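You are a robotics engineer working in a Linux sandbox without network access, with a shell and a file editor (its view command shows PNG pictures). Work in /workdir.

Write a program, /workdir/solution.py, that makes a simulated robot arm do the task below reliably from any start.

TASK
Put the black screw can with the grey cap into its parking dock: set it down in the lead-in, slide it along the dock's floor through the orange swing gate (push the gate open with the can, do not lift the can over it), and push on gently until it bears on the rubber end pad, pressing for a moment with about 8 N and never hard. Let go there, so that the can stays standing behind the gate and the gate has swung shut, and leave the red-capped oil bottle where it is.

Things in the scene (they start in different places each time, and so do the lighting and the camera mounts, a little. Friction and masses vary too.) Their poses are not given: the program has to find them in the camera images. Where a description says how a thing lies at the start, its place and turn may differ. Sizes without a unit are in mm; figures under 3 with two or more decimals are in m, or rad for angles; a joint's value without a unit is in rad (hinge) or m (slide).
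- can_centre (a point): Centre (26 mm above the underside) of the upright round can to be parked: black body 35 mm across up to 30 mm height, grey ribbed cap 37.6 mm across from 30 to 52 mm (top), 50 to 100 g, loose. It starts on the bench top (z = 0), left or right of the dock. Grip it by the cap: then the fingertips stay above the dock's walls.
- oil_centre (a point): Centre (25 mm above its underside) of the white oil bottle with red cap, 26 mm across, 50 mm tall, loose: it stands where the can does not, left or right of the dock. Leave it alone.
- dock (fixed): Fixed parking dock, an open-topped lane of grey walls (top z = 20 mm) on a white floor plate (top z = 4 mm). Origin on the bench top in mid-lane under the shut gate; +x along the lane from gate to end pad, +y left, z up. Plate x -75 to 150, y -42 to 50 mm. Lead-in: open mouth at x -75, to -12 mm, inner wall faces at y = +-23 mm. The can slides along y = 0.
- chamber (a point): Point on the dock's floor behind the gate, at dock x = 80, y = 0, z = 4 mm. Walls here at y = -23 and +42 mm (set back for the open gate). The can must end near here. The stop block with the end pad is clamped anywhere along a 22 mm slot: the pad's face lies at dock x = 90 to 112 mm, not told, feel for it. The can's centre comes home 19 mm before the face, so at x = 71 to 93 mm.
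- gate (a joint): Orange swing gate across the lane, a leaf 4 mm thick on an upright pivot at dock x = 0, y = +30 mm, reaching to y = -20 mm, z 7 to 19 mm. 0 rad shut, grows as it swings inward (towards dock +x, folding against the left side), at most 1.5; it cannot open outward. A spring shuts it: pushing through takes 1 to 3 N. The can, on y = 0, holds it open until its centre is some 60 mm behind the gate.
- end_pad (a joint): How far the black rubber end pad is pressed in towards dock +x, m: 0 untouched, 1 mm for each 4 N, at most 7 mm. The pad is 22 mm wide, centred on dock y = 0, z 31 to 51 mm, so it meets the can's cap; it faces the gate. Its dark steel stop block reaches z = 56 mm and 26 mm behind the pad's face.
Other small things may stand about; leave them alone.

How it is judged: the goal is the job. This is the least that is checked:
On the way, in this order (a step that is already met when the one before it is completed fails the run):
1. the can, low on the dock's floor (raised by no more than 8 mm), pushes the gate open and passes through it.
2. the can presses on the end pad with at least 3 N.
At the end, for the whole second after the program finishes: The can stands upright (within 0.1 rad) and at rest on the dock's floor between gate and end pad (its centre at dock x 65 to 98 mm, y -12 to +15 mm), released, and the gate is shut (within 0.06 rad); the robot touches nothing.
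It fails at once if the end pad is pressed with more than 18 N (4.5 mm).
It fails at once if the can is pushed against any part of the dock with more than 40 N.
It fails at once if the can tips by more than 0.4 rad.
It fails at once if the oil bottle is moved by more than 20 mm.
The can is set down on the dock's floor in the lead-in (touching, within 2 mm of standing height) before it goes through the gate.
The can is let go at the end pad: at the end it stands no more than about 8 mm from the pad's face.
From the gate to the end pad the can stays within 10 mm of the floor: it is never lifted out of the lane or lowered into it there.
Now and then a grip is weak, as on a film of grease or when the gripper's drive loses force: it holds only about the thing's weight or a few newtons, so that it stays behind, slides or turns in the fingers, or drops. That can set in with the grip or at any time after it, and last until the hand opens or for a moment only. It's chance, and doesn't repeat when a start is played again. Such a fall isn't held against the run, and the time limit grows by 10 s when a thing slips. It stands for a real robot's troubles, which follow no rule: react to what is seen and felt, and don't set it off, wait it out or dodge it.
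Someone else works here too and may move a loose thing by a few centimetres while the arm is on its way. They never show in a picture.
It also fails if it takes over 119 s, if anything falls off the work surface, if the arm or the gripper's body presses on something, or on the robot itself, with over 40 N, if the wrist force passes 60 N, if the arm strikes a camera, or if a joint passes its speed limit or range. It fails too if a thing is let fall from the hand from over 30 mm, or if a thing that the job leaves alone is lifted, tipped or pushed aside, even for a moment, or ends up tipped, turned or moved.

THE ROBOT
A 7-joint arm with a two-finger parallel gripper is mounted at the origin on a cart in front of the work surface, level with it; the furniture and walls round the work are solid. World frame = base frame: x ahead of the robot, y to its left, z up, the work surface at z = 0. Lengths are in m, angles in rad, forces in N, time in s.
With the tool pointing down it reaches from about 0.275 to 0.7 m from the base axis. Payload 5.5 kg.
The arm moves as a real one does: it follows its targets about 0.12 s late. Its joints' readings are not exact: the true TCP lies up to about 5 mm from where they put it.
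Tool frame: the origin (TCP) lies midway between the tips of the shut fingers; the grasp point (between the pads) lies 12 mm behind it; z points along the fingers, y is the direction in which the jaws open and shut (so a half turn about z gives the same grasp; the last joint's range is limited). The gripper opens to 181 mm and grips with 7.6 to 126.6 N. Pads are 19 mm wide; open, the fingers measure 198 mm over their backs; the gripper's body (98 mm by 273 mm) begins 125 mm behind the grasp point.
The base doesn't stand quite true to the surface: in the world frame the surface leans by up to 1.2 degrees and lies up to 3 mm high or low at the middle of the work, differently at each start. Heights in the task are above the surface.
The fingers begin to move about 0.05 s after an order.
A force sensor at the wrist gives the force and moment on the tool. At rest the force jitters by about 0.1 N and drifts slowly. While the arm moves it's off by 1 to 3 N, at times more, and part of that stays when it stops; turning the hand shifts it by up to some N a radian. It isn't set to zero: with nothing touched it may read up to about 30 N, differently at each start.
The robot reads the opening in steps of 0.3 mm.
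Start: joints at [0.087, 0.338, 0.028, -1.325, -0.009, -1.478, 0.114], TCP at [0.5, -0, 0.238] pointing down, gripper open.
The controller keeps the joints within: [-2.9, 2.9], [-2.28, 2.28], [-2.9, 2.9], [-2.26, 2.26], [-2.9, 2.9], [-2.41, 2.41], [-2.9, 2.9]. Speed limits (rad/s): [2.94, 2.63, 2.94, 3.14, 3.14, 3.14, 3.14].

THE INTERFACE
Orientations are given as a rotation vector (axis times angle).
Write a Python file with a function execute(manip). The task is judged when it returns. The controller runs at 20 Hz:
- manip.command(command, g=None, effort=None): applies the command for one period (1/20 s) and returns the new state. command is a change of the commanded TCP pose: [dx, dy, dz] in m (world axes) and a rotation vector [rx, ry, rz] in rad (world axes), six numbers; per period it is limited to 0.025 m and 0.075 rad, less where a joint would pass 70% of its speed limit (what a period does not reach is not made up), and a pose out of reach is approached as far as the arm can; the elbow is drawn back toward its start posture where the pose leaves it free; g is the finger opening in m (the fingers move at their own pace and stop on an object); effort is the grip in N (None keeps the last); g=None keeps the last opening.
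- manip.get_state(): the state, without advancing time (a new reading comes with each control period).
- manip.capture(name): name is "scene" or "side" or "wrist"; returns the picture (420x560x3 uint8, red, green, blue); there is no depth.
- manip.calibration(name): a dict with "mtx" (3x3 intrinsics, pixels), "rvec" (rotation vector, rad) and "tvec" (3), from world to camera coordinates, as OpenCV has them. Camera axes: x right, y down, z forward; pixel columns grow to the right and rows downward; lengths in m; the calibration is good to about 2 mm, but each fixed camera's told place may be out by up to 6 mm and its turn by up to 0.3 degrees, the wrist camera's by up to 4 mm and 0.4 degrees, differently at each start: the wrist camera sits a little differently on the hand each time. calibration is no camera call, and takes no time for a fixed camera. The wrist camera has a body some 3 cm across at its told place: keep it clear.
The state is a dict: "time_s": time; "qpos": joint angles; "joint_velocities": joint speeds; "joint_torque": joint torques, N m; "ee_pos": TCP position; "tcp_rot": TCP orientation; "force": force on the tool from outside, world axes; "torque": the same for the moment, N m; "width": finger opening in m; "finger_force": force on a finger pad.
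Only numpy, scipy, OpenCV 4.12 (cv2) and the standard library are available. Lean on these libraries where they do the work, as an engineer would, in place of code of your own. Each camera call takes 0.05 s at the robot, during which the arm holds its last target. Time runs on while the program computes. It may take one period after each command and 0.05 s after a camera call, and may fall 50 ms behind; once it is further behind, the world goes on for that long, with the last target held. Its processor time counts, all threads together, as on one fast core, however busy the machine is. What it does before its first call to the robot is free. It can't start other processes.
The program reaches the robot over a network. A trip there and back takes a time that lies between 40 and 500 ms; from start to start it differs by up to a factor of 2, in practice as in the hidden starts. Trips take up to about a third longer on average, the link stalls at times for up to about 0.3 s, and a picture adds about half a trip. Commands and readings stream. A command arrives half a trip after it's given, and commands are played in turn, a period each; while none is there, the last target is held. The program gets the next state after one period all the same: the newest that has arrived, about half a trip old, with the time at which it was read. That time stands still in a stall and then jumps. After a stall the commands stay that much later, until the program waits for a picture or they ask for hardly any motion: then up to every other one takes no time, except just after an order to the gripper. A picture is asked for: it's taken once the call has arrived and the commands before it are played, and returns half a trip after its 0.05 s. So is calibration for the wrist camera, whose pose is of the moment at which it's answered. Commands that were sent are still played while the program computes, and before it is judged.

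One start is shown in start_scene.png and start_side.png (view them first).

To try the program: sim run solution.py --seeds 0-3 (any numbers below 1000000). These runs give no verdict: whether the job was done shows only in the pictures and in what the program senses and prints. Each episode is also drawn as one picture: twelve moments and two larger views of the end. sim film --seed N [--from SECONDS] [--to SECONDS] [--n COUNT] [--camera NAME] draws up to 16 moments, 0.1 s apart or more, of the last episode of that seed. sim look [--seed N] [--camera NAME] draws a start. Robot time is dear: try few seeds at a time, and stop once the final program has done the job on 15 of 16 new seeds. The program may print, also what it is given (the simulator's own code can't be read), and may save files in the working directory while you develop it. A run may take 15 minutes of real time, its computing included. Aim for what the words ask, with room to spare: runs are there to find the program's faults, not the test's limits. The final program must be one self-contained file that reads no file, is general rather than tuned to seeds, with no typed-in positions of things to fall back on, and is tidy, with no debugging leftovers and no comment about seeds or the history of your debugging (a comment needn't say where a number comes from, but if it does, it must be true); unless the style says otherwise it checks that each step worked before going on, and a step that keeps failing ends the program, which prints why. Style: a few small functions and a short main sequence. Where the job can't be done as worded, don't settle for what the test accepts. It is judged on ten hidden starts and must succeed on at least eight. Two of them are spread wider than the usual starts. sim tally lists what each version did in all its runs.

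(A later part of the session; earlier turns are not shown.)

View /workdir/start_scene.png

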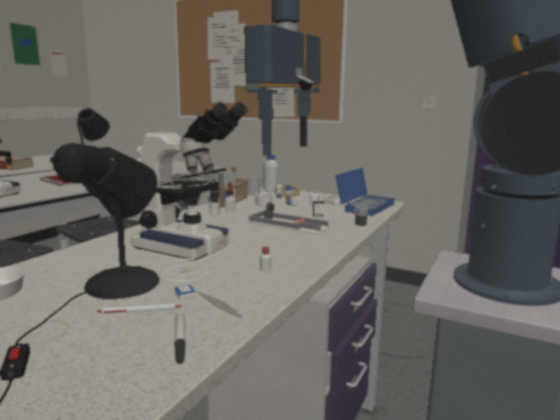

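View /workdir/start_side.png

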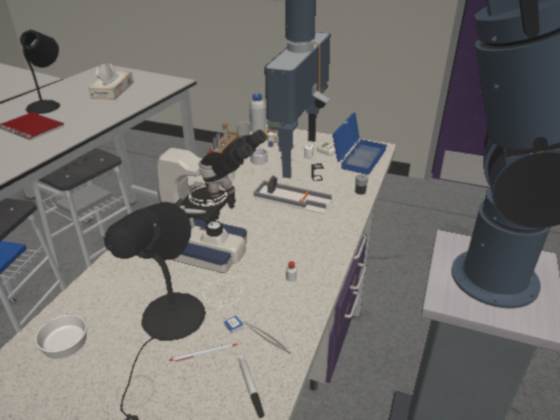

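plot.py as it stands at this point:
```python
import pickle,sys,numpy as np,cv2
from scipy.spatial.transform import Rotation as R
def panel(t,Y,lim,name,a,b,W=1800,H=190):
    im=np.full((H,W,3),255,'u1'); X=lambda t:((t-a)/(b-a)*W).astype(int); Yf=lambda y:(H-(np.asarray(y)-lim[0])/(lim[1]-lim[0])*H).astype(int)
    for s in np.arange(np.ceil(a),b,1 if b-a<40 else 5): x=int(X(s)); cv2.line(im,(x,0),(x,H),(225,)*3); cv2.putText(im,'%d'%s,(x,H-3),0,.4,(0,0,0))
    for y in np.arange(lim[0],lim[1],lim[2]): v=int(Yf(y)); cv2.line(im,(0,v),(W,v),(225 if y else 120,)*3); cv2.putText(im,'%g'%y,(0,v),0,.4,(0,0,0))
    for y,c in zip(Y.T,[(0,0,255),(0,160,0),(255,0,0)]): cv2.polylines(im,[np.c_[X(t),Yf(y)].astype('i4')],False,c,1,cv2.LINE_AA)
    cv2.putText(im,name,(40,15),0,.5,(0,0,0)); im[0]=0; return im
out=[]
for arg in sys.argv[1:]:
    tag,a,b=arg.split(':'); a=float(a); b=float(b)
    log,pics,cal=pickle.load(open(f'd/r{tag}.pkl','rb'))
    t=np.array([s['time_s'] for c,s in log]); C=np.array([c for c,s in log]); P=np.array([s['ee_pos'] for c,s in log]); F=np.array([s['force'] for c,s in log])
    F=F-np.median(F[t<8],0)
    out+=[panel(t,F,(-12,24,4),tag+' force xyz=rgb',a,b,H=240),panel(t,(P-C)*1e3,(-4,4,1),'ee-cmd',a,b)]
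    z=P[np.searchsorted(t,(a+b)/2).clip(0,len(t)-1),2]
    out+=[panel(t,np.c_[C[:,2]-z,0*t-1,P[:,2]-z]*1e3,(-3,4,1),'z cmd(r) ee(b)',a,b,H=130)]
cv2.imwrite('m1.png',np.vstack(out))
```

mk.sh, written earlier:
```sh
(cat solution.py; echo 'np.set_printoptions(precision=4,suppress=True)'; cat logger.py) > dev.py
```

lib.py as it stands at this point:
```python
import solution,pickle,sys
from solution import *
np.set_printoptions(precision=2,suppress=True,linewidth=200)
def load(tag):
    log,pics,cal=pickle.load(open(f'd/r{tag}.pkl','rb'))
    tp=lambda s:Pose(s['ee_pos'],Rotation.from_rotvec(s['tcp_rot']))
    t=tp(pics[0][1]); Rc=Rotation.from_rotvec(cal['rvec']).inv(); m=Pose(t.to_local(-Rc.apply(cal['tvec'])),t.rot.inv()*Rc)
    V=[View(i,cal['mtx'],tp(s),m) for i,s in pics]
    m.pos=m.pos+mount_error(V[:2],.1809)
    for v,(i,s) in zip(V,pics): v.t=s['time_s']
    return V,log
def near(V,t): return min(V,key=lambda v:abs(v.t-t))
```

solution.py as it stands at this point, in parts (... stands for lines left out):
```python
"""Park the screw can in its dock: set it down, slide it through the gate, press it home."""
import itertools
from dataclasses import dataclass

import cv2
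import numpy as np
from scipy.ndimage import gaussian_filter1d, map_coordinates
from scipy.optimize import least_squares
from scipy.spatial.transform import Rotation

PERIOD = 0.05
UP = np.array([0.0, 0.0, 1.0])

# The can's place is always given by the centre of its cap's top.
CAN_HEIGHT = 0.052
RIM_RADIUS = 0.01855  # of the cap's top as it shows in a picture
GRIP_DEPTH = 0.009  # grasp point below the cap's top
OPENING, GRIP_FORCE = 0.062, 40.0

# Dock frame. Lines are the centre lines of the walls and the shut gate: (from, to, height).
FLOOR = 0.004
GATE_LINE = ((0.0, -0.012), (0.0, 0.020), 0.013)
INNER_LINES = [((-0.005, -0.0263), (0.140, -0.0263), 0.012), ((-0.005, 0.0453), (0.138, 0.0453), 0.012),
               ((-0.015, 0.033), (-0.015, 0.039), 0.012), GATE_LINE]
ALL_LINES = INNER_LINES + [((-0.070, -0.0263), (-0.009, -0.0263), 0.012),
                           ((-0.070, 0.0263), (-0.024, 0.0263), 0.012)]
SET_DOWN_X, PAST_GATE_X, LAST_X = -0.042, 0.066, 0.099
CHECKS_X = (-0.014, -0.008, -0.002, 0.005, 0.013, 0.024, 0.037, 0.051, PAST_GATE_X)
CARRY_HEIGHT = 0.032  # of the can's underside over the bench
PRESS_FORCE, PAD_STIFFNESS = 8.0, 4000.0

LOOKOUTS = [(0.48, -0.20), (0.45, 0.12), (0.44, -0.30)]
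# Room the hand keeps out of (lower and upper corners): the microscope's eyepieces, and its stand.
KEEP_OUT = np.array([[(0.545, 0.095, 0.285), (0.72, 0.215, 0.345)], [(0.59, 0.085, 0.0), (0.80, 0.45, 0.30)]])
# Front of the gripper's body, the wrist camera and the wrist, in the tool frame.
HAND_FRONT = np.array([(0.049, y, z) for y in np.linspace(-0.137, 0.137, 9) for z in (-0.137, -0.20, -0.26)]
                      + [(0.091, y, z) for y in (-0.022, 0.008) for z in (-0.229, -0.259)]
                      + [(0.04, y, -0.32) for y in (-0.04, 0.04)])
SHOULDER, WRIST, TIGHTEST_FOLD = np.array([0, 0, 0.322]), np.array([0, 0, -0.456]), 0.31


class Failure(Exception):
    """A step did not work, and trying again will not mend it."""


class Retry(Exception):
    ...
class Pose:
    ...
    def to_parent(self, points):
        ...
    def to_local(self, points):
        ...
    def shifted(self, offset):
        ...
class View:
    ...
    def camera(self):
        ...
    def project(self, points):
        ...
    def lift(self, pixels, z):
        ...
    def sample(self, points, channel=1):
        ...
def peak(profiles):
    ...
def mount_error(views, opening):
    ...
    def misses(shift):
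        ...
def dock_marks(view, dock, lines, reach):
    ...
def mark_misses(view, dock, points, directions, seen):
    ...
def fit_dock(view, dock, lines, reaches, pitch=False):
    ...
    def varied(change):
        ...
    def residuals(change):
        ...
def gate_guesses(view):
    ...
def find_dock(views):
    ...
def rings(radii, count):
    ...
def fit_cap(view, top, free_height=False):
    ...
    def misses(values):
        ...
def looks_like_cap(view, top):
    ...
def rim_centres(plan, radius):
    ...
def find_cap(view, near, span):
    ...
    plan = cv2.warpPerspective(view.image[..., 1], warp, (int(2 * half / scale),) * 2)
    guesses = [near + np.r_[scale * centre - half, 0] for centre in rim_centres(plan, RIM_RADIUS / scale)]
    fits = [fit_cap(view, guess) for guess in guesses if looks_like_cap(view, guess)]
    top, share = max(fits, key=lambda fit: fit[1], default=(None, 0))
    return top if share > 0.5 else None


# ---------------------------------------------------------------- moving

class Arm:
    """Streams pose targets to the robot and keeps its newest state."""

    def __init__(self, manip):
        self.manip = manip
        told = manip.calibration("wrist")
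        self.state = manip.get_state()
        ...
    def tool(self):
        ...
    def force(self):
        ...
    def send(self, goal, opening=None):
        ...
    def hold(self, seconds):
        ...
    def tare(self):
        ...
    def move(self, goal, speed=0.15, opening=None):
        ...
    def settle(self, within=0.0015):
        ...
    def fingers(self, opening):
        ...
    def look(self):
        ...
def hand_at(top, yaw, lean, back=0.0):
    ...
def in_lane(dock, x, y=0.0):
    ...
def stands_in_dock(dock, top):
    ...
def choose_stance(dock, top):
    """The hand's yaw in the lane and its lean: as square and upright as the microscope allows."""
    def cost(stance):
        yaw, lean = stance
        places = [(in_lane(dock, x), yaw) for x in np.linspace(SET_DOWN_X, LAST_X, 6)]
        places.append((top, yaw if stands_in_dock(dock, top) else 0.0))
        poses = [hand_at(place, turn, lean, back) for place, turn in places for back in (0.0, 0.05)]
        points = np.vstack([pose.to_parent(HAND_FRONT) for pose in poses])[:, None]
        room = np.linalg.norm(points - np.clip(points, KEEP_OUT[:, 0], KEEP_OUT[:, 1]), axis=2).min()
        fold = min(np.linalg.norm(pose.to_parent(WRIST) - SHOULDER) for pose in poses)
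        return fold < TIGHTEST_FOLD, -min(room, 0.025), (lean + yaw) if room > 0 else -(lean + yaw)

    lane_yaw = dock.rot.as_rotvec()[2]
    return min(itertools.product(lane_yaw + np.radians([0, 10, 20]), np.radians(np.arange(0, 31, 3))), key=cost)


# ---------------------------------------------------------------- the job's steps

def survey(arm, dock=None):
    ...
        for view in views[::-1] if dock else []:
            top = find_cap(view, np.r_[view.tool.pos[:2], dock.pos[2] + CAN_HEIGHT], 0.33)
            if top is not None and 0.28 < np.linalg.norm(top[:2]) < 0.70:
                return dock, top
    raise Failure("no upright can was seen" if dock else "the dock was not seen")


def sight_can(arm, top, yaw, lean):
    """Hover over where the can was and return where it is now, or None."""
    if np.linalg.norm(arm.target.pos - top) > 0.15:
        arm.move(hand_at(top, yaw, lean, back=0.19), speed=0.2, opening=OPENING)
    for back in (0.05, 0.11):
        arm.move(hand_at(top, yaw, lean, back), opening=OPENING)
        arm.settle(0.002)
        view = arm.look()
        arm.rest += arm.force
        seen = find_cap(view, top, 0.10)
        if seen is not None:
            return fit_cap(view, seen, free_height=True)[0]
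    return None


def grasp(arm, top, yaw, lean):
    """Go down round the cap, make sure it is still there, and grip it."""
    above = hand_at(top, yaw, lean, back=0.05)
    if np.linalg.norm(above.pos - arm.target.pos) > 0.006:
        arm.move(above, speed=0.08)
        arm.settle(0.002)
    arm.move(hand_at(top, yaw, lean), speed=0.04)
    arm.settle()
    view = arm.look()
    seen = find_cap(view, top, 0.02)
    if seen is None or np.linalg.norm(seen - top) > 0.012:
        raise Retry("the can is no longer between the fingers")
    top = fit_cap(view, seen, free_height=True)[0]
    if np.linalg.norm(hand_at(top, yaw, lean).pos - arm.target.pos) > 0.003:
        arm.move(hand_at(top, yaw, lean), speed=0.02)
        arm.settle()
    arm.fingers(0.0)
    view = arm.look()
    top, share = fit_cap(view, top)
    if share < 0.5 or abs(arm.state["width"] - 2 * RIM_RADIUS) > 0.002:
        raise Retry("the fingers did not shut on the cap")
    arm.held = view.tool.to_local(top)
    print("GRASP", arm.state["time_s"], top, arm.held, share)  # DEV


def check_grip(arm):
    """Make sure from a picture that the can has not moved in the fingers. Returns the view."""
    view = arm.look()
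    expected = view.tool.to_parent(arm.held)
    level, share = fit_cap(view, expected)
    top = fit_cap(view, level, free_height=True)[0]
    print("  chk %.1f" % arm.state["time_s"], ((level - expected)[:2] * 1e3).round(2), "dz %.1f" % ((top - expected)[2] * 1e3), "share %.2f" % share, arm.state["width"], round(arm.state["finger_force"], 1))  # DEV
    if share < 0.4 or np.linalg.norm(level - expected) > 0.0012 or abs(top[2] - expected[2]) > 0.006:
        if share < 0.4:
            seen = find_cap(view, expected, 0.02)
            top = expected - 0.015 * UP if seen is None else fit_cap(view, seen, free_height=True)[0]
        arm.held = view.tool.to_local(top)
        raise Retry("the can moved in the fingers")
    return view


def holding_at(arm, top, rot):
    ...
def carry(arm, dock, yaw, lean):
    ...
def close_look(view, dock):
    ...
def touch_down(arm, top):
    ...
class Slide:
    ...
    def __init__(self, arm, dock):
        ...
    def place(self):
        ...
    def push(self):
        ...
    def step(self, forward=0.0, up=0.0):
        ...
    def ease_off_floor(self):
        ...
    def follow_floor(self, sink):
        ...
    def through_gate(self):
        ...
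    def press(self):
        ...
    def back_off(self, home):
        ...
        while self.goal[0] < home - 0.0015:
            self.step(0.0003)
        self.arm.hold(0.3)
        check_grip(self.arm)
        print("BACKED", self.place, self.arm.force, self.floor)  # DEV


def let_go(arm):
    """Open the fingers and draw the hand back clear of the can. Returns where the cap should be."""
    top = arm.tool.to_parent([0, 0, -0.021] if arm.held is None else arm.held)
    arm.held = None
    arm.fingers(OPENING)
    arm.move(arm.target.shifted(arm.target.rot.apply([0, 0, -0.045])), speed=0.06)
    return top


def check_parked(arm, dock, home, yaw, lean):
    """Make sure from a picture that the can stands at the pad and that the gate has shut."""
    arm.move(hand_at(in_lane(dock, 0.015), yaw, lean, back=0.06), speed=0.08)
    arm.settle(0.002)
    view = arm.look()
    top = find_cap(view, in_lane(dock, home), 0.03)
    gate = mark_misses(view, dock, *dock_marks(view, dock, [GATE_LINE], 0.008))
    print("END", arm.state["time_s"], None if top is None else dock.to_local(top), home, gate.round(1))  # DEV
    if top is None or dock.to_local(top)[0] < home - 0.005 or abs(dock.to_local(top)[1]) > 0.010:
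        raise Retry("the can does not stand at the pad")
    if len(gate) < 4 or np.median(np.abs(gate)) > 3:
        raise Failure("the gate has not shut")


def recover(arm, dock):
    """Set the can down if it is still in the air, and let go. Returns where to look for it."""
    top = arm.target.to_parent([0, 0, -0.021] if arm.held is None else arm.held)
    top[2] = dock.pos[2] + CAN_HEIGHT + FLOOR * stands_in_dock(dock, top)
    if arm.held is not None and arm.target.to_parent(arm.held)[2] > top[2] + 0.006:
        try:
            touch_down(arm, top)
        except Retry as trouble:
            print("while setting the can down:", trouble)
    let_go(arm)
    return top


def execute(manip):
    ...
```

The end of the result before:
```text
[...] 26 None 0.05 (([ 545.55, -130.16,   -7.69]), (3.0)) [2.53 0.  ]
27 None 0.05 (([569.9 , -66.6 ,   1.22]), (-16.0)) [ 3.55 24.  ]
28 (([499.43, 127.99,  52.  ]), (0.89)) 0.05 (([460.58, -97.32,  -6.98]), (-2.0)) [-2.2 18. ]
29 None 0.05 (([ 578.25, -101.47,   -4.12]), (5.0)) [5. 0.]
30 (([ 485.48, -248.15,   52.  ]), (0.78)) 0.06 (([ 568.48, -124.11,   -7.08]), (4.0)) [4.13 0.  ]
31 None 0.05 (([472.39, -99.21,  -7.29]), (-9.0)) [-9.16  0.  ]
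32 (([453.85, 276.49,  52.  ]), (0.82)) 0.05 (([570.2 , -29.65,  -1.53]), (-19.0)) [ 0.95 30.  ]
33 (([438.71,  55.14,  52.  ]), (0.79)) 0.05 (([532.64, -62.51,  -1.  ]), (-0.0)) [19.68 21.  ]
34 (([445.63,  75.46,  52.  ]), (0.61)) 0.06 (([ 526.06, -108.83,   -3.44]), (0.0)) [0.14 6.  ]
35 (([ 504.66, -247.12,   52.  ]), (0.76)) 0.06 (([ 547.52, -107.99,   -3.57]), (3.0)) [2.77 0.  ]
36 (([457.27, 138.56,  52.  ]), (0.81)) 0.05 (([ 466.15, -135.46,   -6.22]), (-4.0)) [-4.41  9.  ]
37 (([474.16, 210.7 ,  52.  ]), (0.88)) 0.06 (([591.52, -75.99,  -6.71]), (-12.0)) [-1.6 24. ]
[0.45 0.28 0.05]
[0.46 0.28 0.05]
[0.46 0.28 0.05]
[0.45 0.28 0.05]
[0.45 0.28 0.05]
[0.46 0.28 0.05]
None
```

```bash
cd /workdir; python3 - <<'E'
exec(open('ed.py').read())
rep("CARRY_HEIGHT = 0.032","CARRY_HEIGHT = 0.034")
rep('''SHOULDER, WRIST, TIGHTEST_FOLD = np.array([0, 0, 0.322]), np.array([0, 0, -0.456]), 0.31
''','''SHOULDER, WRIST = np.array([0, 0, 0.322]), np.array([0, 0, -0.456])  # in the world and the tool frame
REACH = (0.31, 0.75)  # from shoulder to wrist
NEAR, FAR = 0.05, 0.19  # how far the hand is drawn back from the can to look at it
''')
rep("for back in (0.0, 0.05)]","for back in (0.0, NEAR)]")
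between("        fold = min(","    lane_yaw",'''        spans = np.array([np.linalg.norm(pose.to_parent(WRIST) - SHOULDER) for pose in poses])
        return np.abs(spans - np.clip(spans, *REACH)).max(), -min(room, 0.025), lean + yaw

''')
rep('''        room = np.linalg.norm(points - np.clip(points, KEEP_OUT[:, 0], KEEP_OUT[:, 1]), axis=2).min()
''','''        outside = np.maximum(KEEP_OUT[:, 0] - points, points - KEEP_OUT[:, 1])
        room = outside.max(axis=2).min()
''')
between("def sight_can","def grasp",'''def sight_can(arm, dock, top, back):
    """Hover over where the can was and return where it is now, or None."""
    _, yaw, lean = choose_stance(dock, top)
    if np.linalg.norm(arm.target.pos - top) > 0.15:
        arm.move(hand_at(top, yaw, lean, FAR), speed=0.2, opening=OPENING)
    arm.move(hand_at(top, yaw, lean, back), opening=OPENING)
    arm.settle(0.002)
    view = arm.look()
    arm.rest += arm.force
    return find_cap(view, top, 0.06 + back)


def approach(arm, dock, top):
    """Get the open hand over the can, searching more widely if it is not where it was."""
    for _ in range(3):
        seen = sight_can(arm, dock, top, NEAR)
        if seen is not None:
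            return seen
        seen = sight_can(arm, dock, top, FAR)
        top = survey(arm, dock)[1] if seen is None else seen
    raise Failure("the can was seen from afar but not from nearby")


''')
rep('''    return find_cap(view, top, 0.06 + back)
''','''    seen = find_cap(view, top, 0.06 + back)
    return seen if seen is None or back == FAR else fit_cap(view, seen, free_height=True)[0]
''')
rep("hand_at(top, yaw, lean, back=0.05)","hand_at(top, yaw, lean, NEAR)")
rep('''    """The hand's yaw in the lane and its lean: as square and upright as the microscope allows."""
    def cost(stance):
        yaw, lean = stance
        places = [(in_lane(dock, x), yaw) for x in np.linspace(SET_DOWN_X, LAST_X, 6)]
        places.append((top, yaw if stands_in_dock(dock, top) else 0.0))
''','''    """The hand's yaw in the lane, its yaw at the can and its lean: as square and upright as there is room for."""
    def cost(stance):
        yaw, can_yaw, lean = stance
        places = [(in_lane(dock, x), yaw) for x in np.linspace(SET_DOWN_X, LAST_X, 4)] + [(top, can_yaw)]
''')
between("    lane_yaw =","\n\n# ----",'''    yaws, docked = dock.rot.as_rotvec()[2] + np.radians([0, 10, 20]), stands_in_dock(dock, top)
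    leans = np.radians(np.arange(0, 31, 3))
    return min(((yaw, yaw if docked else 0.0, lean) for yaw in yaws for lean in leans), key=cost)
''')
rep("import itertools\n","")
between("def let_go","def check_parked",'''def let_go(arm):
    """Open the fingers and draw the hand back clear of the can."""
    arm.held = None
    arm.fingers(OPENING)
    arm.move(arm.target.shifted(arm.target.rot.apply([0, 0, -0.045])), speed=0.06)


''')
rep("hand_at(in_lane(dock, 0.015), yaw, lean, back=0.06)","hand_at(in_lane(dock, 0.015), yaw, lean, NEAR)")
i=s.index("def recover"); s=s[:i]+'''def recover(arm, dock, stood):
    """Set the can down if it is still in the air, and let go. Returns where to look for it."""
    top = arm.tool.to_parent([0, 0, -0.012 - GRIP_DEPTH] if arm.held is None else arm.held)
    height = top[2]
    top[2] = in_lane(dock, 0)[2] if stands_in_dock(dock, top) else max(stood[2], in_lane(dock, 0)[2])
    if arm.held is not None and height > top[2] + 0.006:
        try:
            touch_down(arm, top)
        except Retry as trouble:
            print("While setting the can down:", trouble)
    let_go(arm)
    return top


def execute(manip):
    arm = Arm(manip)
    try:
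        dock, top = survey(arm)
        for _ in range(6):
            try:
                top = approach(arm, dock, top)
                yaw, can_yaw, lean = choose_stance(dock, top)
                print("STANCE", arm.state["time_s"], top, dock.pos, np.degrees([dock.rot.as_rotvec()[2], yaw, lean]))  # DEV
                grasp(arm, top, can_yaw, lean)
                if not stands_in_dock(dock, top):
                    dock = carry(arm, dock, yaw, lean)
                    touch_down(arm, in_lane(dock, SET_DOWN_X))
                slide = Slide(arm, dock)
                slide.ease_off_floor()
                slide.through_gate()
                home = slide.press()
                let_go(arm)
                check_parked(arm, dock, home, yaw, lean)
                print("The can is parked.")
                return
            except Retry as trouble:
                print(f"Trying again at {arm.state['time_s']:.0f} s:", trouble)
                top = recover(arm, dock, top)
        raise Failure("too many tries failed")
    except (Failure, Retry) as trouble:
        print("Stopped:", trouble)
'''
rep('''    print("  chk %.1f"''','''    if share < 0.7 or np.linalg.norm(level - expected) > 0.0004 or abs(top[2] - expected[2]) > 0.0025: print("  chk %.1f"''')
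save()
E
sh mk.sh; sim run dev.py --seeds 15-18
```

```text
seed 15: ran (67.27 s, 0.32 s of it while the program computed)
  peaks (forces smoothed over 0.04 s; joint_speed as a share of its limit): {'wrist_N': 22.82, 'joint_speed': 0.63}
  printed:
    STANCE 7.625 [0.402  0.1476 0.0521] [ 0.4998 -0.0032 -0.0024] [-18.7676   1.2324  21.    ]
    GRASP 12.7333 [0.403  0.1472 0.0493] [ 0.0021  0.0002 -0.0201] 0.925
    DOCK 79 [-1.6432  1.6862 -1.4742] [ 0.4981 -0.0015 -0.0039] [  0.0006   0.495  -18.6423]
    TOUCH 24.7583 -2.6753792817478113
    Trying again at 26 s: the can would not ease off the floor
    STANCE 29.45 [0.4616 0.0129 0.055 ] [ 0.4981 -0.0015 -0.0039] [-18.6422   1.3578  21.    ]
    GRASP 34.075 [0.4625 0.0122 0.0506] [ 0.0033  0.0002 -0.0204] 0.9083333333333333
    PRESSED 59.55 0.08209978144217336 0.08300571486623545 7.822461007831983
    BACKED [0.0812 0.0015 0.0546] [-1.2519 -3.9098 11.8283] 0.054847334037389575
    END 65.7167 [0.079  0.0009 0.056 ] 0.08105009961427746 [-1.2 -1.2 -1.2 -1.1 -1.2 -1.1 -1.1 -1.2 -1.1 -1.2]
    The can is parked.
    tag 00792
seed 16: ran (51.18 s, 0.28 s of it while the program computed)
  peaks (forces smoothed over 0.04 s; joint_speed as a share of its limit): {'wrist_N': 20.48, 'joint_speed': 0.2}; upsets: ['can was moved 20 mm at 2.0 s']
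  printed:
    STANCE 6.6083 [ 0.4427 -0.3236  0.0531] [ 0.5397 -0.1543 -0.0003] [-8.2106 -8.2106  0.    ]
    GRASP 9.95 [ 0.443  -0.3236  0.0537] [ 0.0001 -0.0001 -0.0216] 0.9416666666666667
    DOCK 70 [-0.7708  0.5903  1.9345] [ 0.5389 -0.1537  0.0016] [ 0.     -0.085  -8.2985]
    TOUCH 20.7083 -2.550901477517943
    PRESSED 43.8 0.07916134255806542 0.08039110835556482 7.928779699218758
    BACKED [0.0784 0.0004 0.0528] [ 0.1816 -0.4115  4.2366] 0.052871694251682935
    END 49.6833 [ 0.0794 -0.0013  0.056 ] 0.07840891343076013 [-0.7 -0.7 -0.7 -0.7 -0.7 -0.7 -0.7 -0.6 -0.6 -0.6]
    The can is parked.
    tag 35225
seed 17: ran (76.19 s, 0.33 s of it while the program computed)
  peaks (forces smoothed over 0.04 s; joint_speed as a share of its limit): {'wrist_N': 24.01, 'joint_speed': 0.4}
  printed:
    STANCE 8.4667 [0.5279 0.097  0.054 ] [ 0.5966 -0.1173 -0.0072] [-17.5246 -17.5246  27.    ]
    GRASP 15.2 [0.5283 0.0972 0.0554] [ 0.0045 -0.0002 -0.0209] 0.775
    DOCK 80 [-0.0776  1.1985  5.3324] [ 0.5965 -0.1161 -0.0018] [  0.      -0.0914 -17.5281]
    TOUCH 25.1583 1.1934302467537585
      chk 29.5 [-0.84  0.09] dz -8.4 share 0.66 0.037185 27.8
    Trying again at 30 s: the can moved in the fingers
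    STANCE 34.5667 [ 0.5711 -0.1084  0.049 ] [ 0.5965 -0.1161 -0.0018] [-17.5281 -17.5281   0.    ]
    GRASP 39.4917 [ 0.5707 -0.1084  0.0497] [-0.0006  0.0002 -0.0211] 0.925
    PRESSED 67.6667 0.08691747257187457 0.08823393148396161 8.19743032938814
    BACKED [ 0.0855 -0.0009  0.0512] [0.0532 0.0118 0.8005] 0.05128669846508878
    END 74.625 [ 0.0865 -0.0006  0.056 ] 0.08618457390161458 [-0.6 -0.7 -0.7 -0.7 -0.7 -0.6 -0.6 -0.9 -0.9 -0.9]
    The can is parked.
    tag 43357
seed 18: ran (54.68 s, 0.3 s of it while the program computed)
  peaks (forces smoothed over 0.04 s; joint_speed as a share of its limit): {'wrist_N': 17.37, 'joint_speed': 0.38}; upsets: ['can was moved 35 mm at 5.1 s']
  printed:
    STANCE 6.5667 [ 0.4515 -0.2512  0.0489] [ 0.5349 -0.0425  0.0005] [-17.1873   2.8127  27.    ]
    GRASP 11.2083 [ 0.4495 -0.2501  0.0525] [ 0.0035 -0.0003 -0.0198] 0.8833333333333333
    DOCK 77 [-1.9484 -0.4387  0.2444] [ 0.533  -0.043   0.0008] [  0.0016  -0.6816 -17.583 ]
    TOUCH 20.8417 -0.17660084954609911
    BACKED [0.0714 0.0003 0.0562] [-2.5479 -0.6939  0.3908] 0.055864155753802054
    Trying again at 40 s: the pad did not push back as it should
    STANCE 42.625 [ 0.6001 -0.064   0.0566] [ 0.533  -0.043   0.0008] [-17.5828   2.4172  27.    ]
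    GRASP 45.5583 [ 0.5993 -0.0637  0.058 ] [ 0.0035 -0.0002 -0.0214] 0.9166666666666666
    PRESSED 47.0917 0.07114645526126669 0.07290631838207642 9.947190384833682
    BACKED [0.0717 0.0009 0.0564] [-3.3654 -3.5889  9.3682] 0.056413435318040904
    END 53.2 [0.0699 0.0006 0.056 ] 0.07041952078586801 [-0.3 -0.3 -0.4 -0.2 -0.3 -0.2 -0.3 -0.2 -0.3 -0.2]
    The can is parked.
    tag 72917
seed 15 drawn, picture: /workdir/pics/film_13_15.png
seed 16 drawn, picture: /workdir/pics/film_13_16.png
seed 17 drawn, picture: /workdir/pics/film_13_17.png
seed 18 drawn, picture: /workdir/pics/film_13_18.png
4 run
```

```bash
cd /workdir; python3 plot.py 00792:23:63 43357:22:40 72917:19:52; python3 - <<'E'
from lib import *
V,log=load('43357')
for c,s in log:
    if 24<s['time_s']<31: print('%.2f'%s['time_s'],s['ee_pos']*1e3,s['force'],s['width'],round(s['finger_force'],1)) if int(s['time_s']*20)%4==0 else 0
ims=[cv2.resize(v.image[120:320,185:385,::-1],None,fx=2,fy=2) for v in V if 19<v.t<39]
cv2.imwrite('m2.png',np.hstack(ims))
E
```

View /workdir/m1.png

View /workdir/m2.png

View /workdir/pics/film_13_17.png

```text
24.02 [ 561.08 -104.93   36.5 ] [ 5.54  0.88 -2.1 ] 0.03685 27.8
24.23 [ 561.35 -105.05   36.44] [ 5.49  0.66 -2.1 ] 0.03685 27.8
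24.40 [ 561.51 -105.02   36.28] [ 5.36  0.72 -2.08] 0.03685 27.8
24.63 [ 561.69 -105.04   36.06] [ 5.45  0.78 -2.04] 0.03685 27.8
24.81 [ 561.82 -105.09   35.86] [ 5.74  0.85 -2.  ] 0.03685 27.8
25.02 [ 561.79 -105.34   35.68] [ 5.69  0.99 -2.01] 0.03685 27.8
25.21 [ 561.87 -105.68   35.62] [ 5.66  1.21 -0.36] 0.03685 27.8
25.44 [ 561.89 -105.79   35.38] [5.65 1.39 0.73] 0.03685 27.8
25.80 [ 561.83 -105.78   35.16] [5.56 1.19 1.19] 0.03685 27.8
26.01 [ 560.39 -105.58   34.42] [6.05 0.8  1.31] 0.03685 27.8
26.23 [ 559.6  -105.05   34.12] [ 5.77  0.77 -2.73] 0.03685 27.8
26.62 [ 564.24 -105.66   38.69] [ 5.52  1.06 -1.91] 0.03685 27.8
26.80 [ 565.29 -105.74   39.78] [ 5.9   0.87 -2.15] 0.03685 27.8
27.01 [ 566.56 -106.38   40.62] [ 5.48  0.72 -2.02] 0.03685 27.8
27.03 [ 566.76 -106.74   40.8 ] [ 5.55  0.91 -2.25] 0.03685 27.8
27.04 [ 566.84 -106.85   40.86] [ 5.59  0.97 -2.27] 0.03685 27.8
27.43 [ 570.56 -108.75   40.47] [ 5.47  0.86 -2.38] 0.03685 27.8
27.43 [ 570.56 -108.75   40.47] [ 5.47  0.86 -2.38] 0.03685 27.8
28.02 [ 575.77 -109.8    37.81] [ 5.5   0.88 -2.39] 0.03685 27.8
28.22 [ 577.59 -110.33   37.39] [ 5.35  1.02 -2.63] 0.03685 27.8
28.44 [ 579.67 -111.04   36.9 ] [ 4.91  1.2  -2.37] 0.03685 27.8
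28.61 [ 581.21 -111.5    36.56] [ 4.79  1.46 -2.51] 0.03685 27.8
28.63 [ 581.45 -111.55   36.55] [ 4.71  1.27 -2.32] 0.03685 27.8
29.63 [ 588.42 -113.72   36.5 ] [4.59 1.42 0.6 ] 0.037185 27.8
30.00 [ 588.36 -113.73   36.47] [4.62 1.31 0.72] 0.037185 27.8
30.04 [ 588.36 -113.74   36.47] [4.63 1.31 0.75] 0.037185 27.8
30.21 [ 588.37 -113.77   36.49] [ 5.46  0.78 -1.56] 0.058625000000000003 0.0
30.43 [ 588.36 -113.86   36.52] [ 5.6   0.79 -1.47] 0.061975 0.0
30.43 [ 588.35 -113.88   36.49] [ 5.57  0.81 -1.43] 0.061975 0.0
30.62 [ 588.38 -113.89   36.53] [ 5.56  0.92 -1.3 ] 0.061975 0.0
30.80 [ 588.54 -113.35   36.39] [ 6.17  0.65 -1.63] 0.061975 0.0
```

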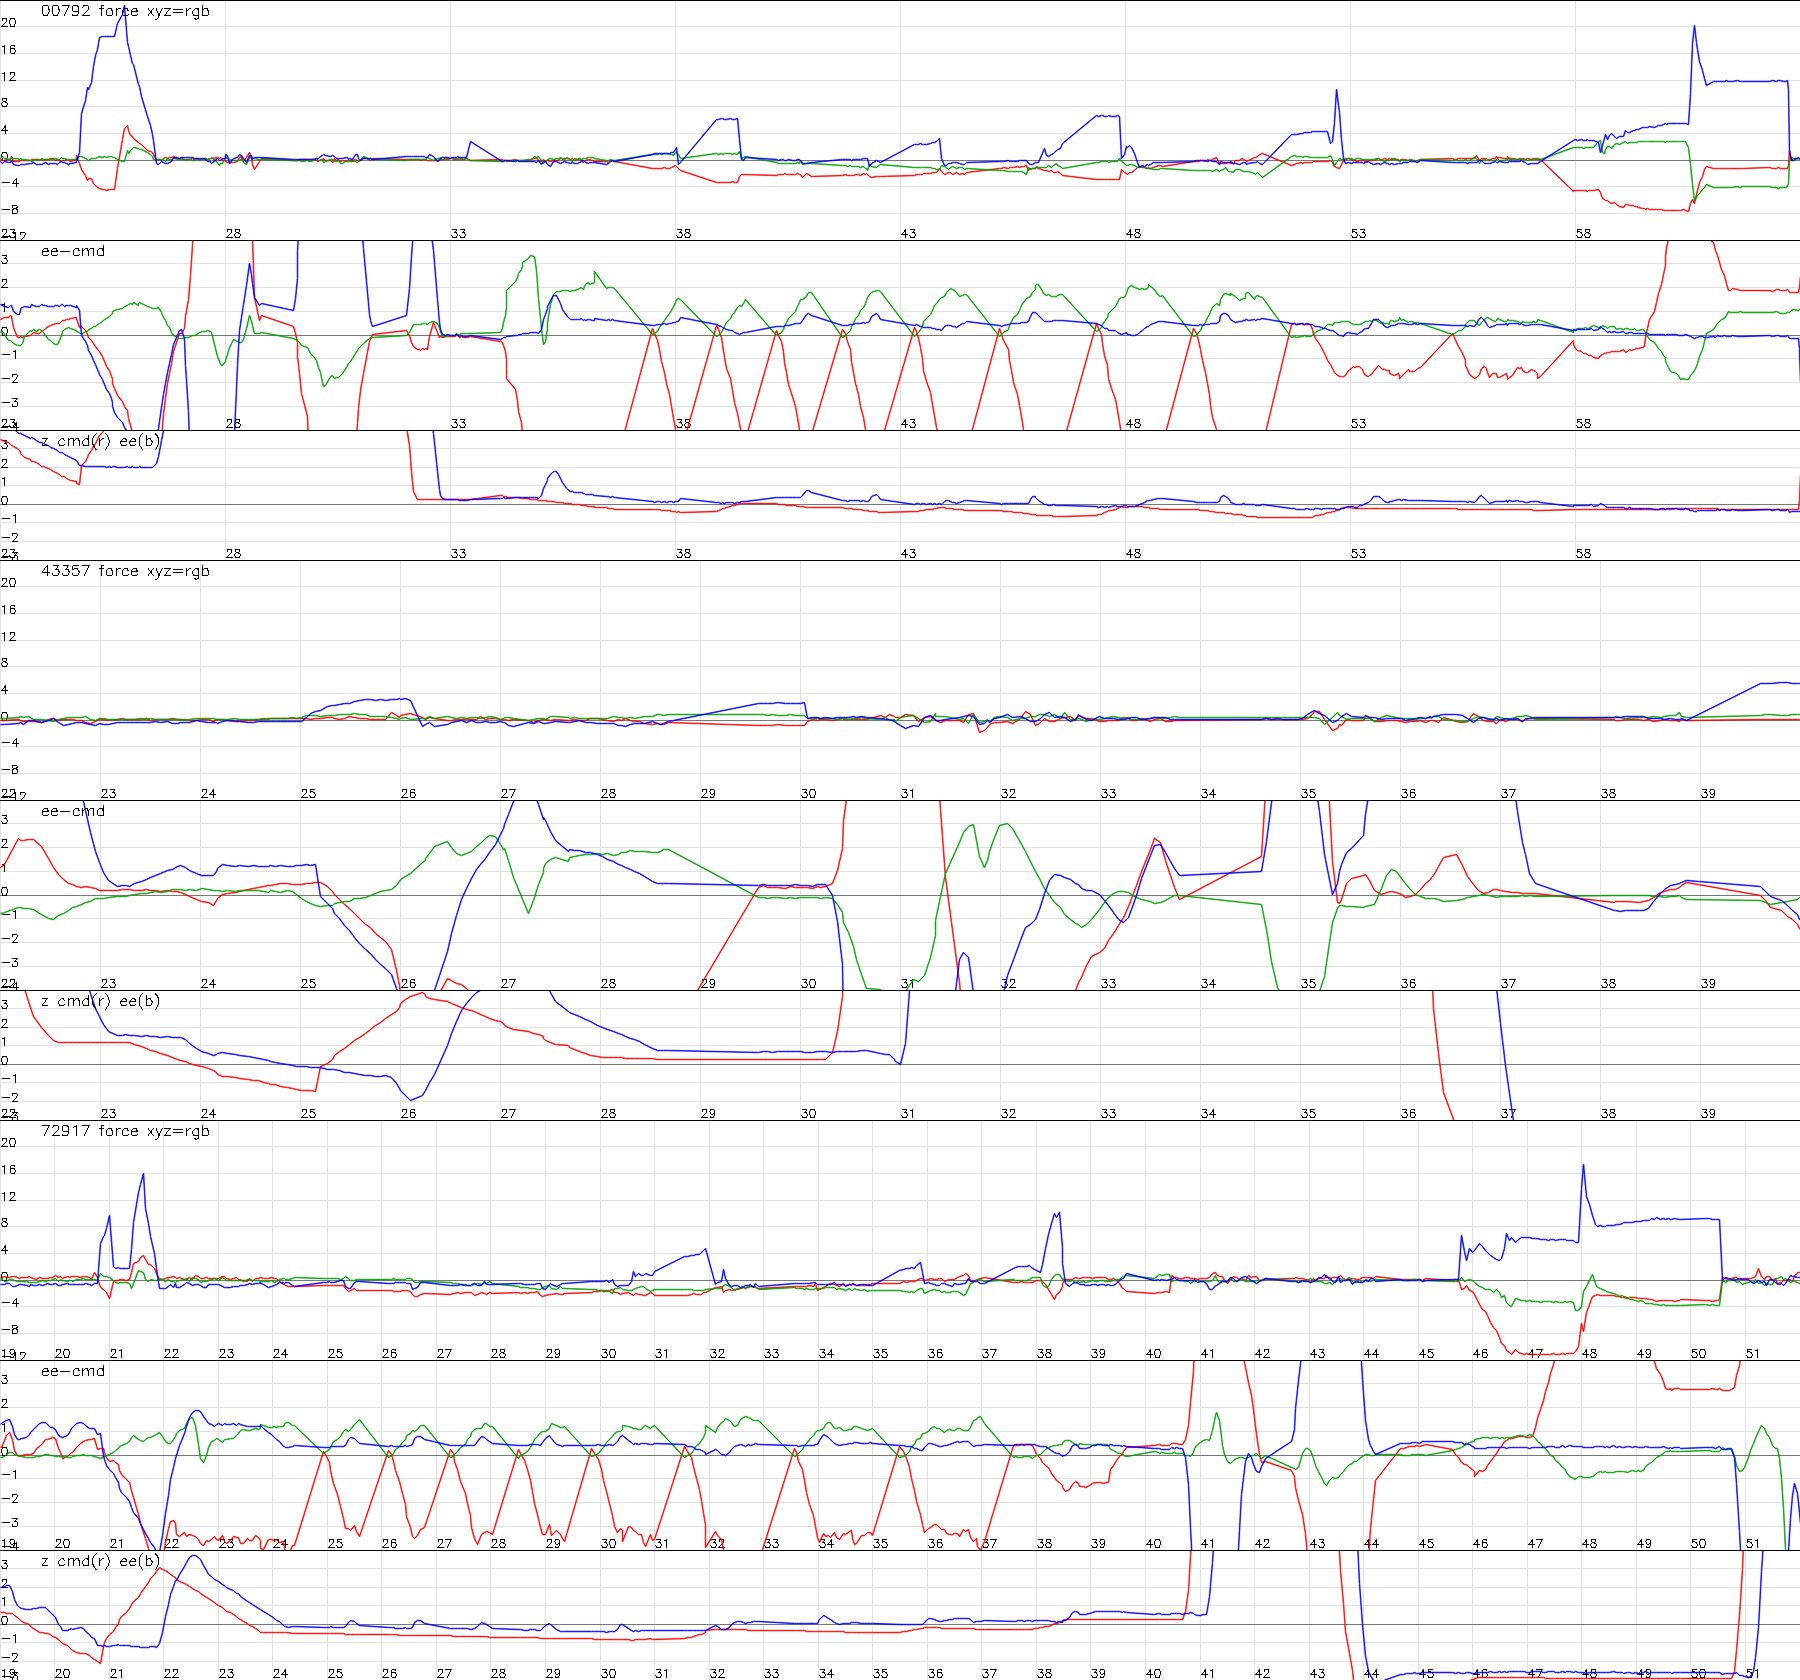

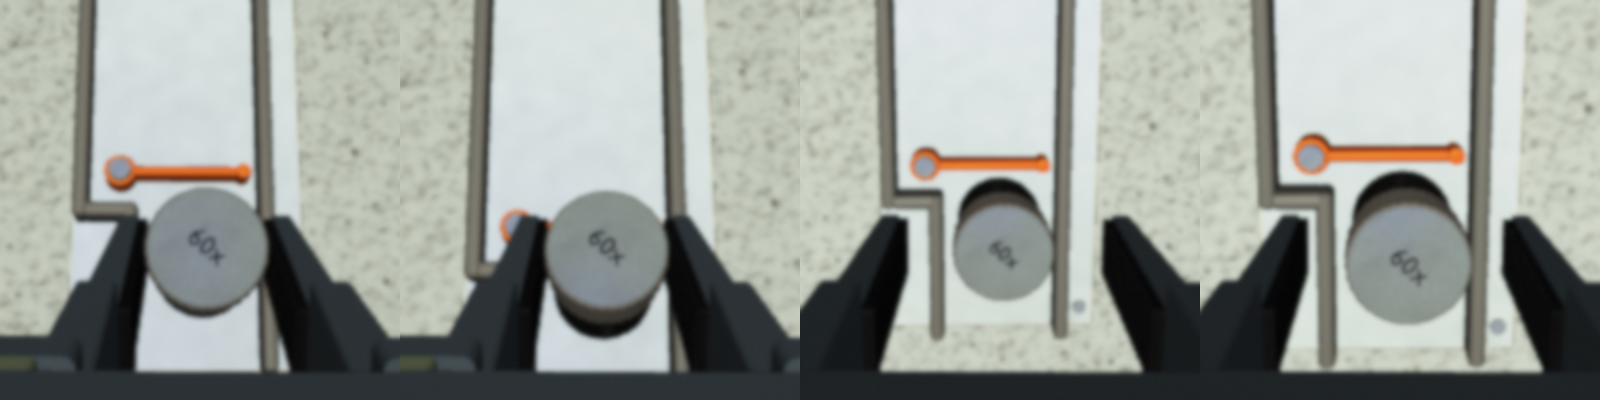

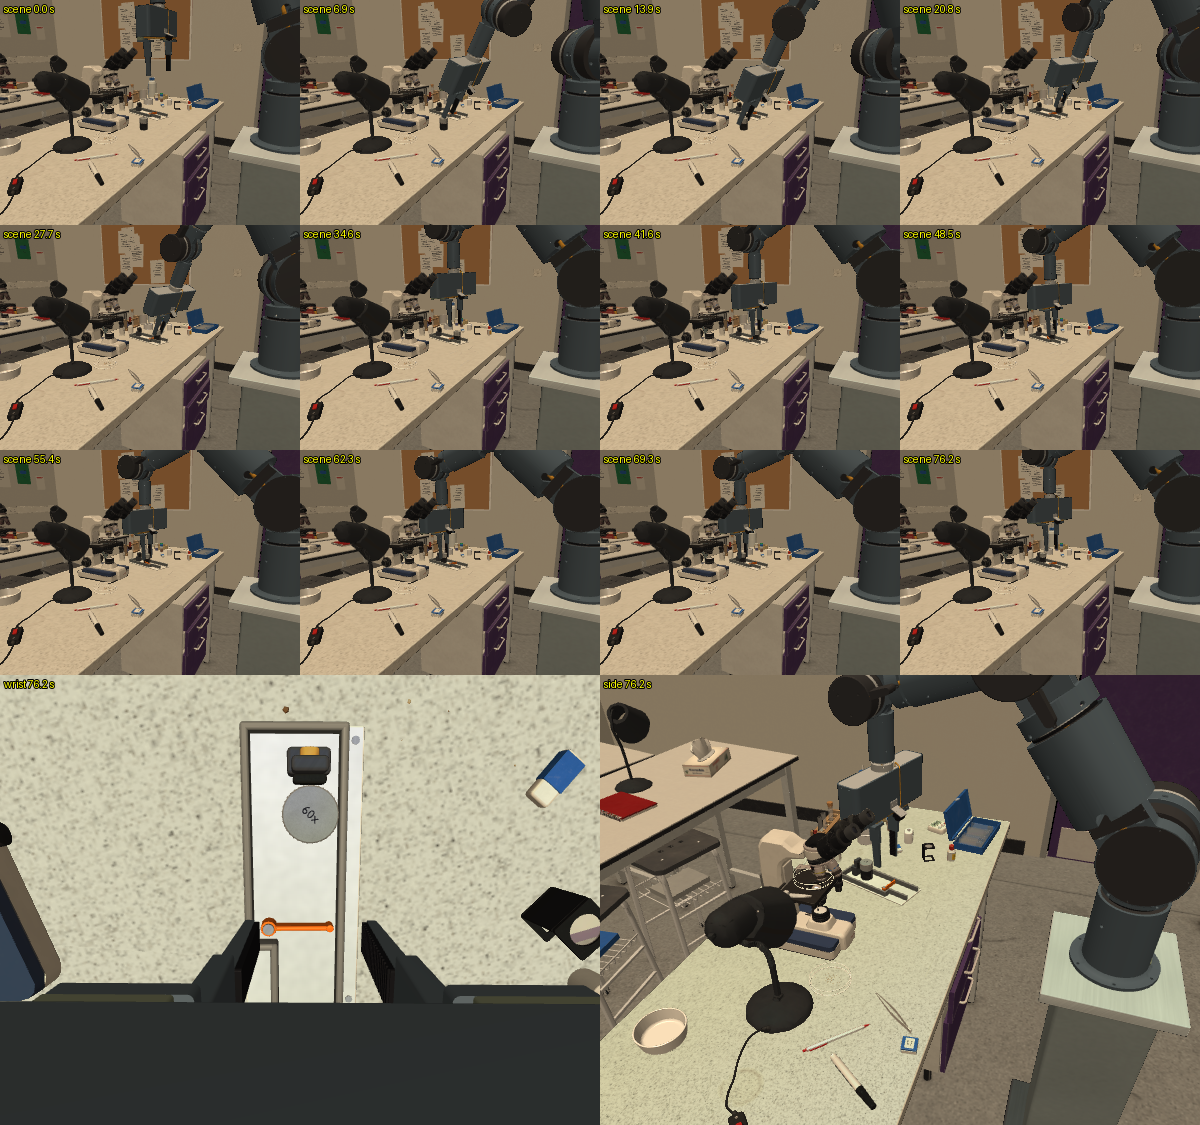

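```bash
cd /workdir; python3 - <<'E'
exec(open('ed.py').read())
rep('''

# ---------------------------------------------------------------- moving''','''

def can_tilt(view, top):
    """The can's tilt about the jaws' axis, from how much of its dark side shows before and behind the cap."""
    ahead = np.cross(UP, view.tool.rot.apply([0, 1, 0]))
    steps = np.arange(RIM_RADIUS + 0.001, 0.036, 0.0002)
    cap = np.median(view.sample(top + rings([0.013], 12), channel=0))
    dark = [np.sum(view.sample(top + side * steps[:, None] * ahead, channel=0) < 0.7 * cap) for side in (1, -1)]
    foot = top - CAN_HEIGHT * UP + np.outer([1, -1], BODY_RADIUS * ahead)
    reach = (view.lift(view.project(foot), top[2]) - top) @ ahead * (1, -1)
    extra = 0.0002 * np.array(dark) - np.maximum(reach - steps[0], 0)
    return (extra[1] - extra[0]) / CAN_HEIGHT


# ---------------------------------------------------------------- moving''')
rep("CAN_HEIGHT = 0.052","CAN_HEIGHT, BODY_RADIUS = 0.052, 0.0175")
save()
E
python3 - <<'E'
from lib import *
for tag in ('43357','00792','72917','35225','63769','06203'):
    V,log=load(tag); d=find_dock(V[:2]); out=[]
    pics=pickle.load(open(f'd/r{tag}.pkl','rb'))[1]
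    for v,(i,s) in zip(V,pics):
        if s['width']<.04:
            t=find_cap(v,v.tool.to_parent([0,0,-.021]),.01)
            out.append('%d:%.2f'%(d.to_local(t)[0]*1e3,can_tilt(v,t)))
    print(tag,*out)
V,log=load('43357'); ff=[(round(s['time_s'],2),round(s['finger_force'])) for c,s in log]; print([b for a,b in zip(ff,ff[1:]) if a[1]!=b[1]])
V,log=load('00792')
for c,s in log[:450:8]: print('%.1f'%s['time_s'],(s['ee_pos']-c)*1e3,s['qpos'],abs(s['joint_velocities']).max().round(2))
E
```

```text
43357 -129:-0.01 -129:-0.02 -93:-0.02 -40:-0.02 -14:0.10 -27:0.05 -14:0.06 -8:0.05 -2:0.05 4:0.05 12:0.05 23:0.05 36:0.04 50:0.04 65:0.04 74:-0.03 81:-0.11 85:-0.11
00792 -140:0.03 -140:0.03 -122:0.03 -41:0.03 -40:0.01 -15:0.01 -9:0.01 -3:0.01 3:0.01 11:0.01 22:0.01 35:0.01 49:0.01 64:0.01 73:-0.20 80:-0.31 79:-0.23
72917 -20:-0.02 -20:-0.02 -59:-0.02 -41:-0.02 -16:-0.02 -10:-0.02 -4:-0.02 2:-0.02 10:-0.02 21:-0.02 34:-0.02 48:-0.02 63:-0.28 68:-0.33 68:-0.34 69:-0.32
35225 -71:0.01 -71:0.01 -84:0.01 -42:0.01 -14:0.05 -8:0.02 -2:0.02 4:0.02 12:0.02 23:0.01 36:0.01 50:0.01 65:-0.02 74:-0.14 77:-0.14
Traceback (most recent call last):
  File "<stdin>", line 8, in <module>
  File "/workdir/solution.py", line 61, in to_local
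    return self.rot.inv().apply(points - self.pos)
                                ~~~~~~~^~~~~~~~~~
TypeError: unsupported operand type(s) for -: 'NoneType' and 'float'
```

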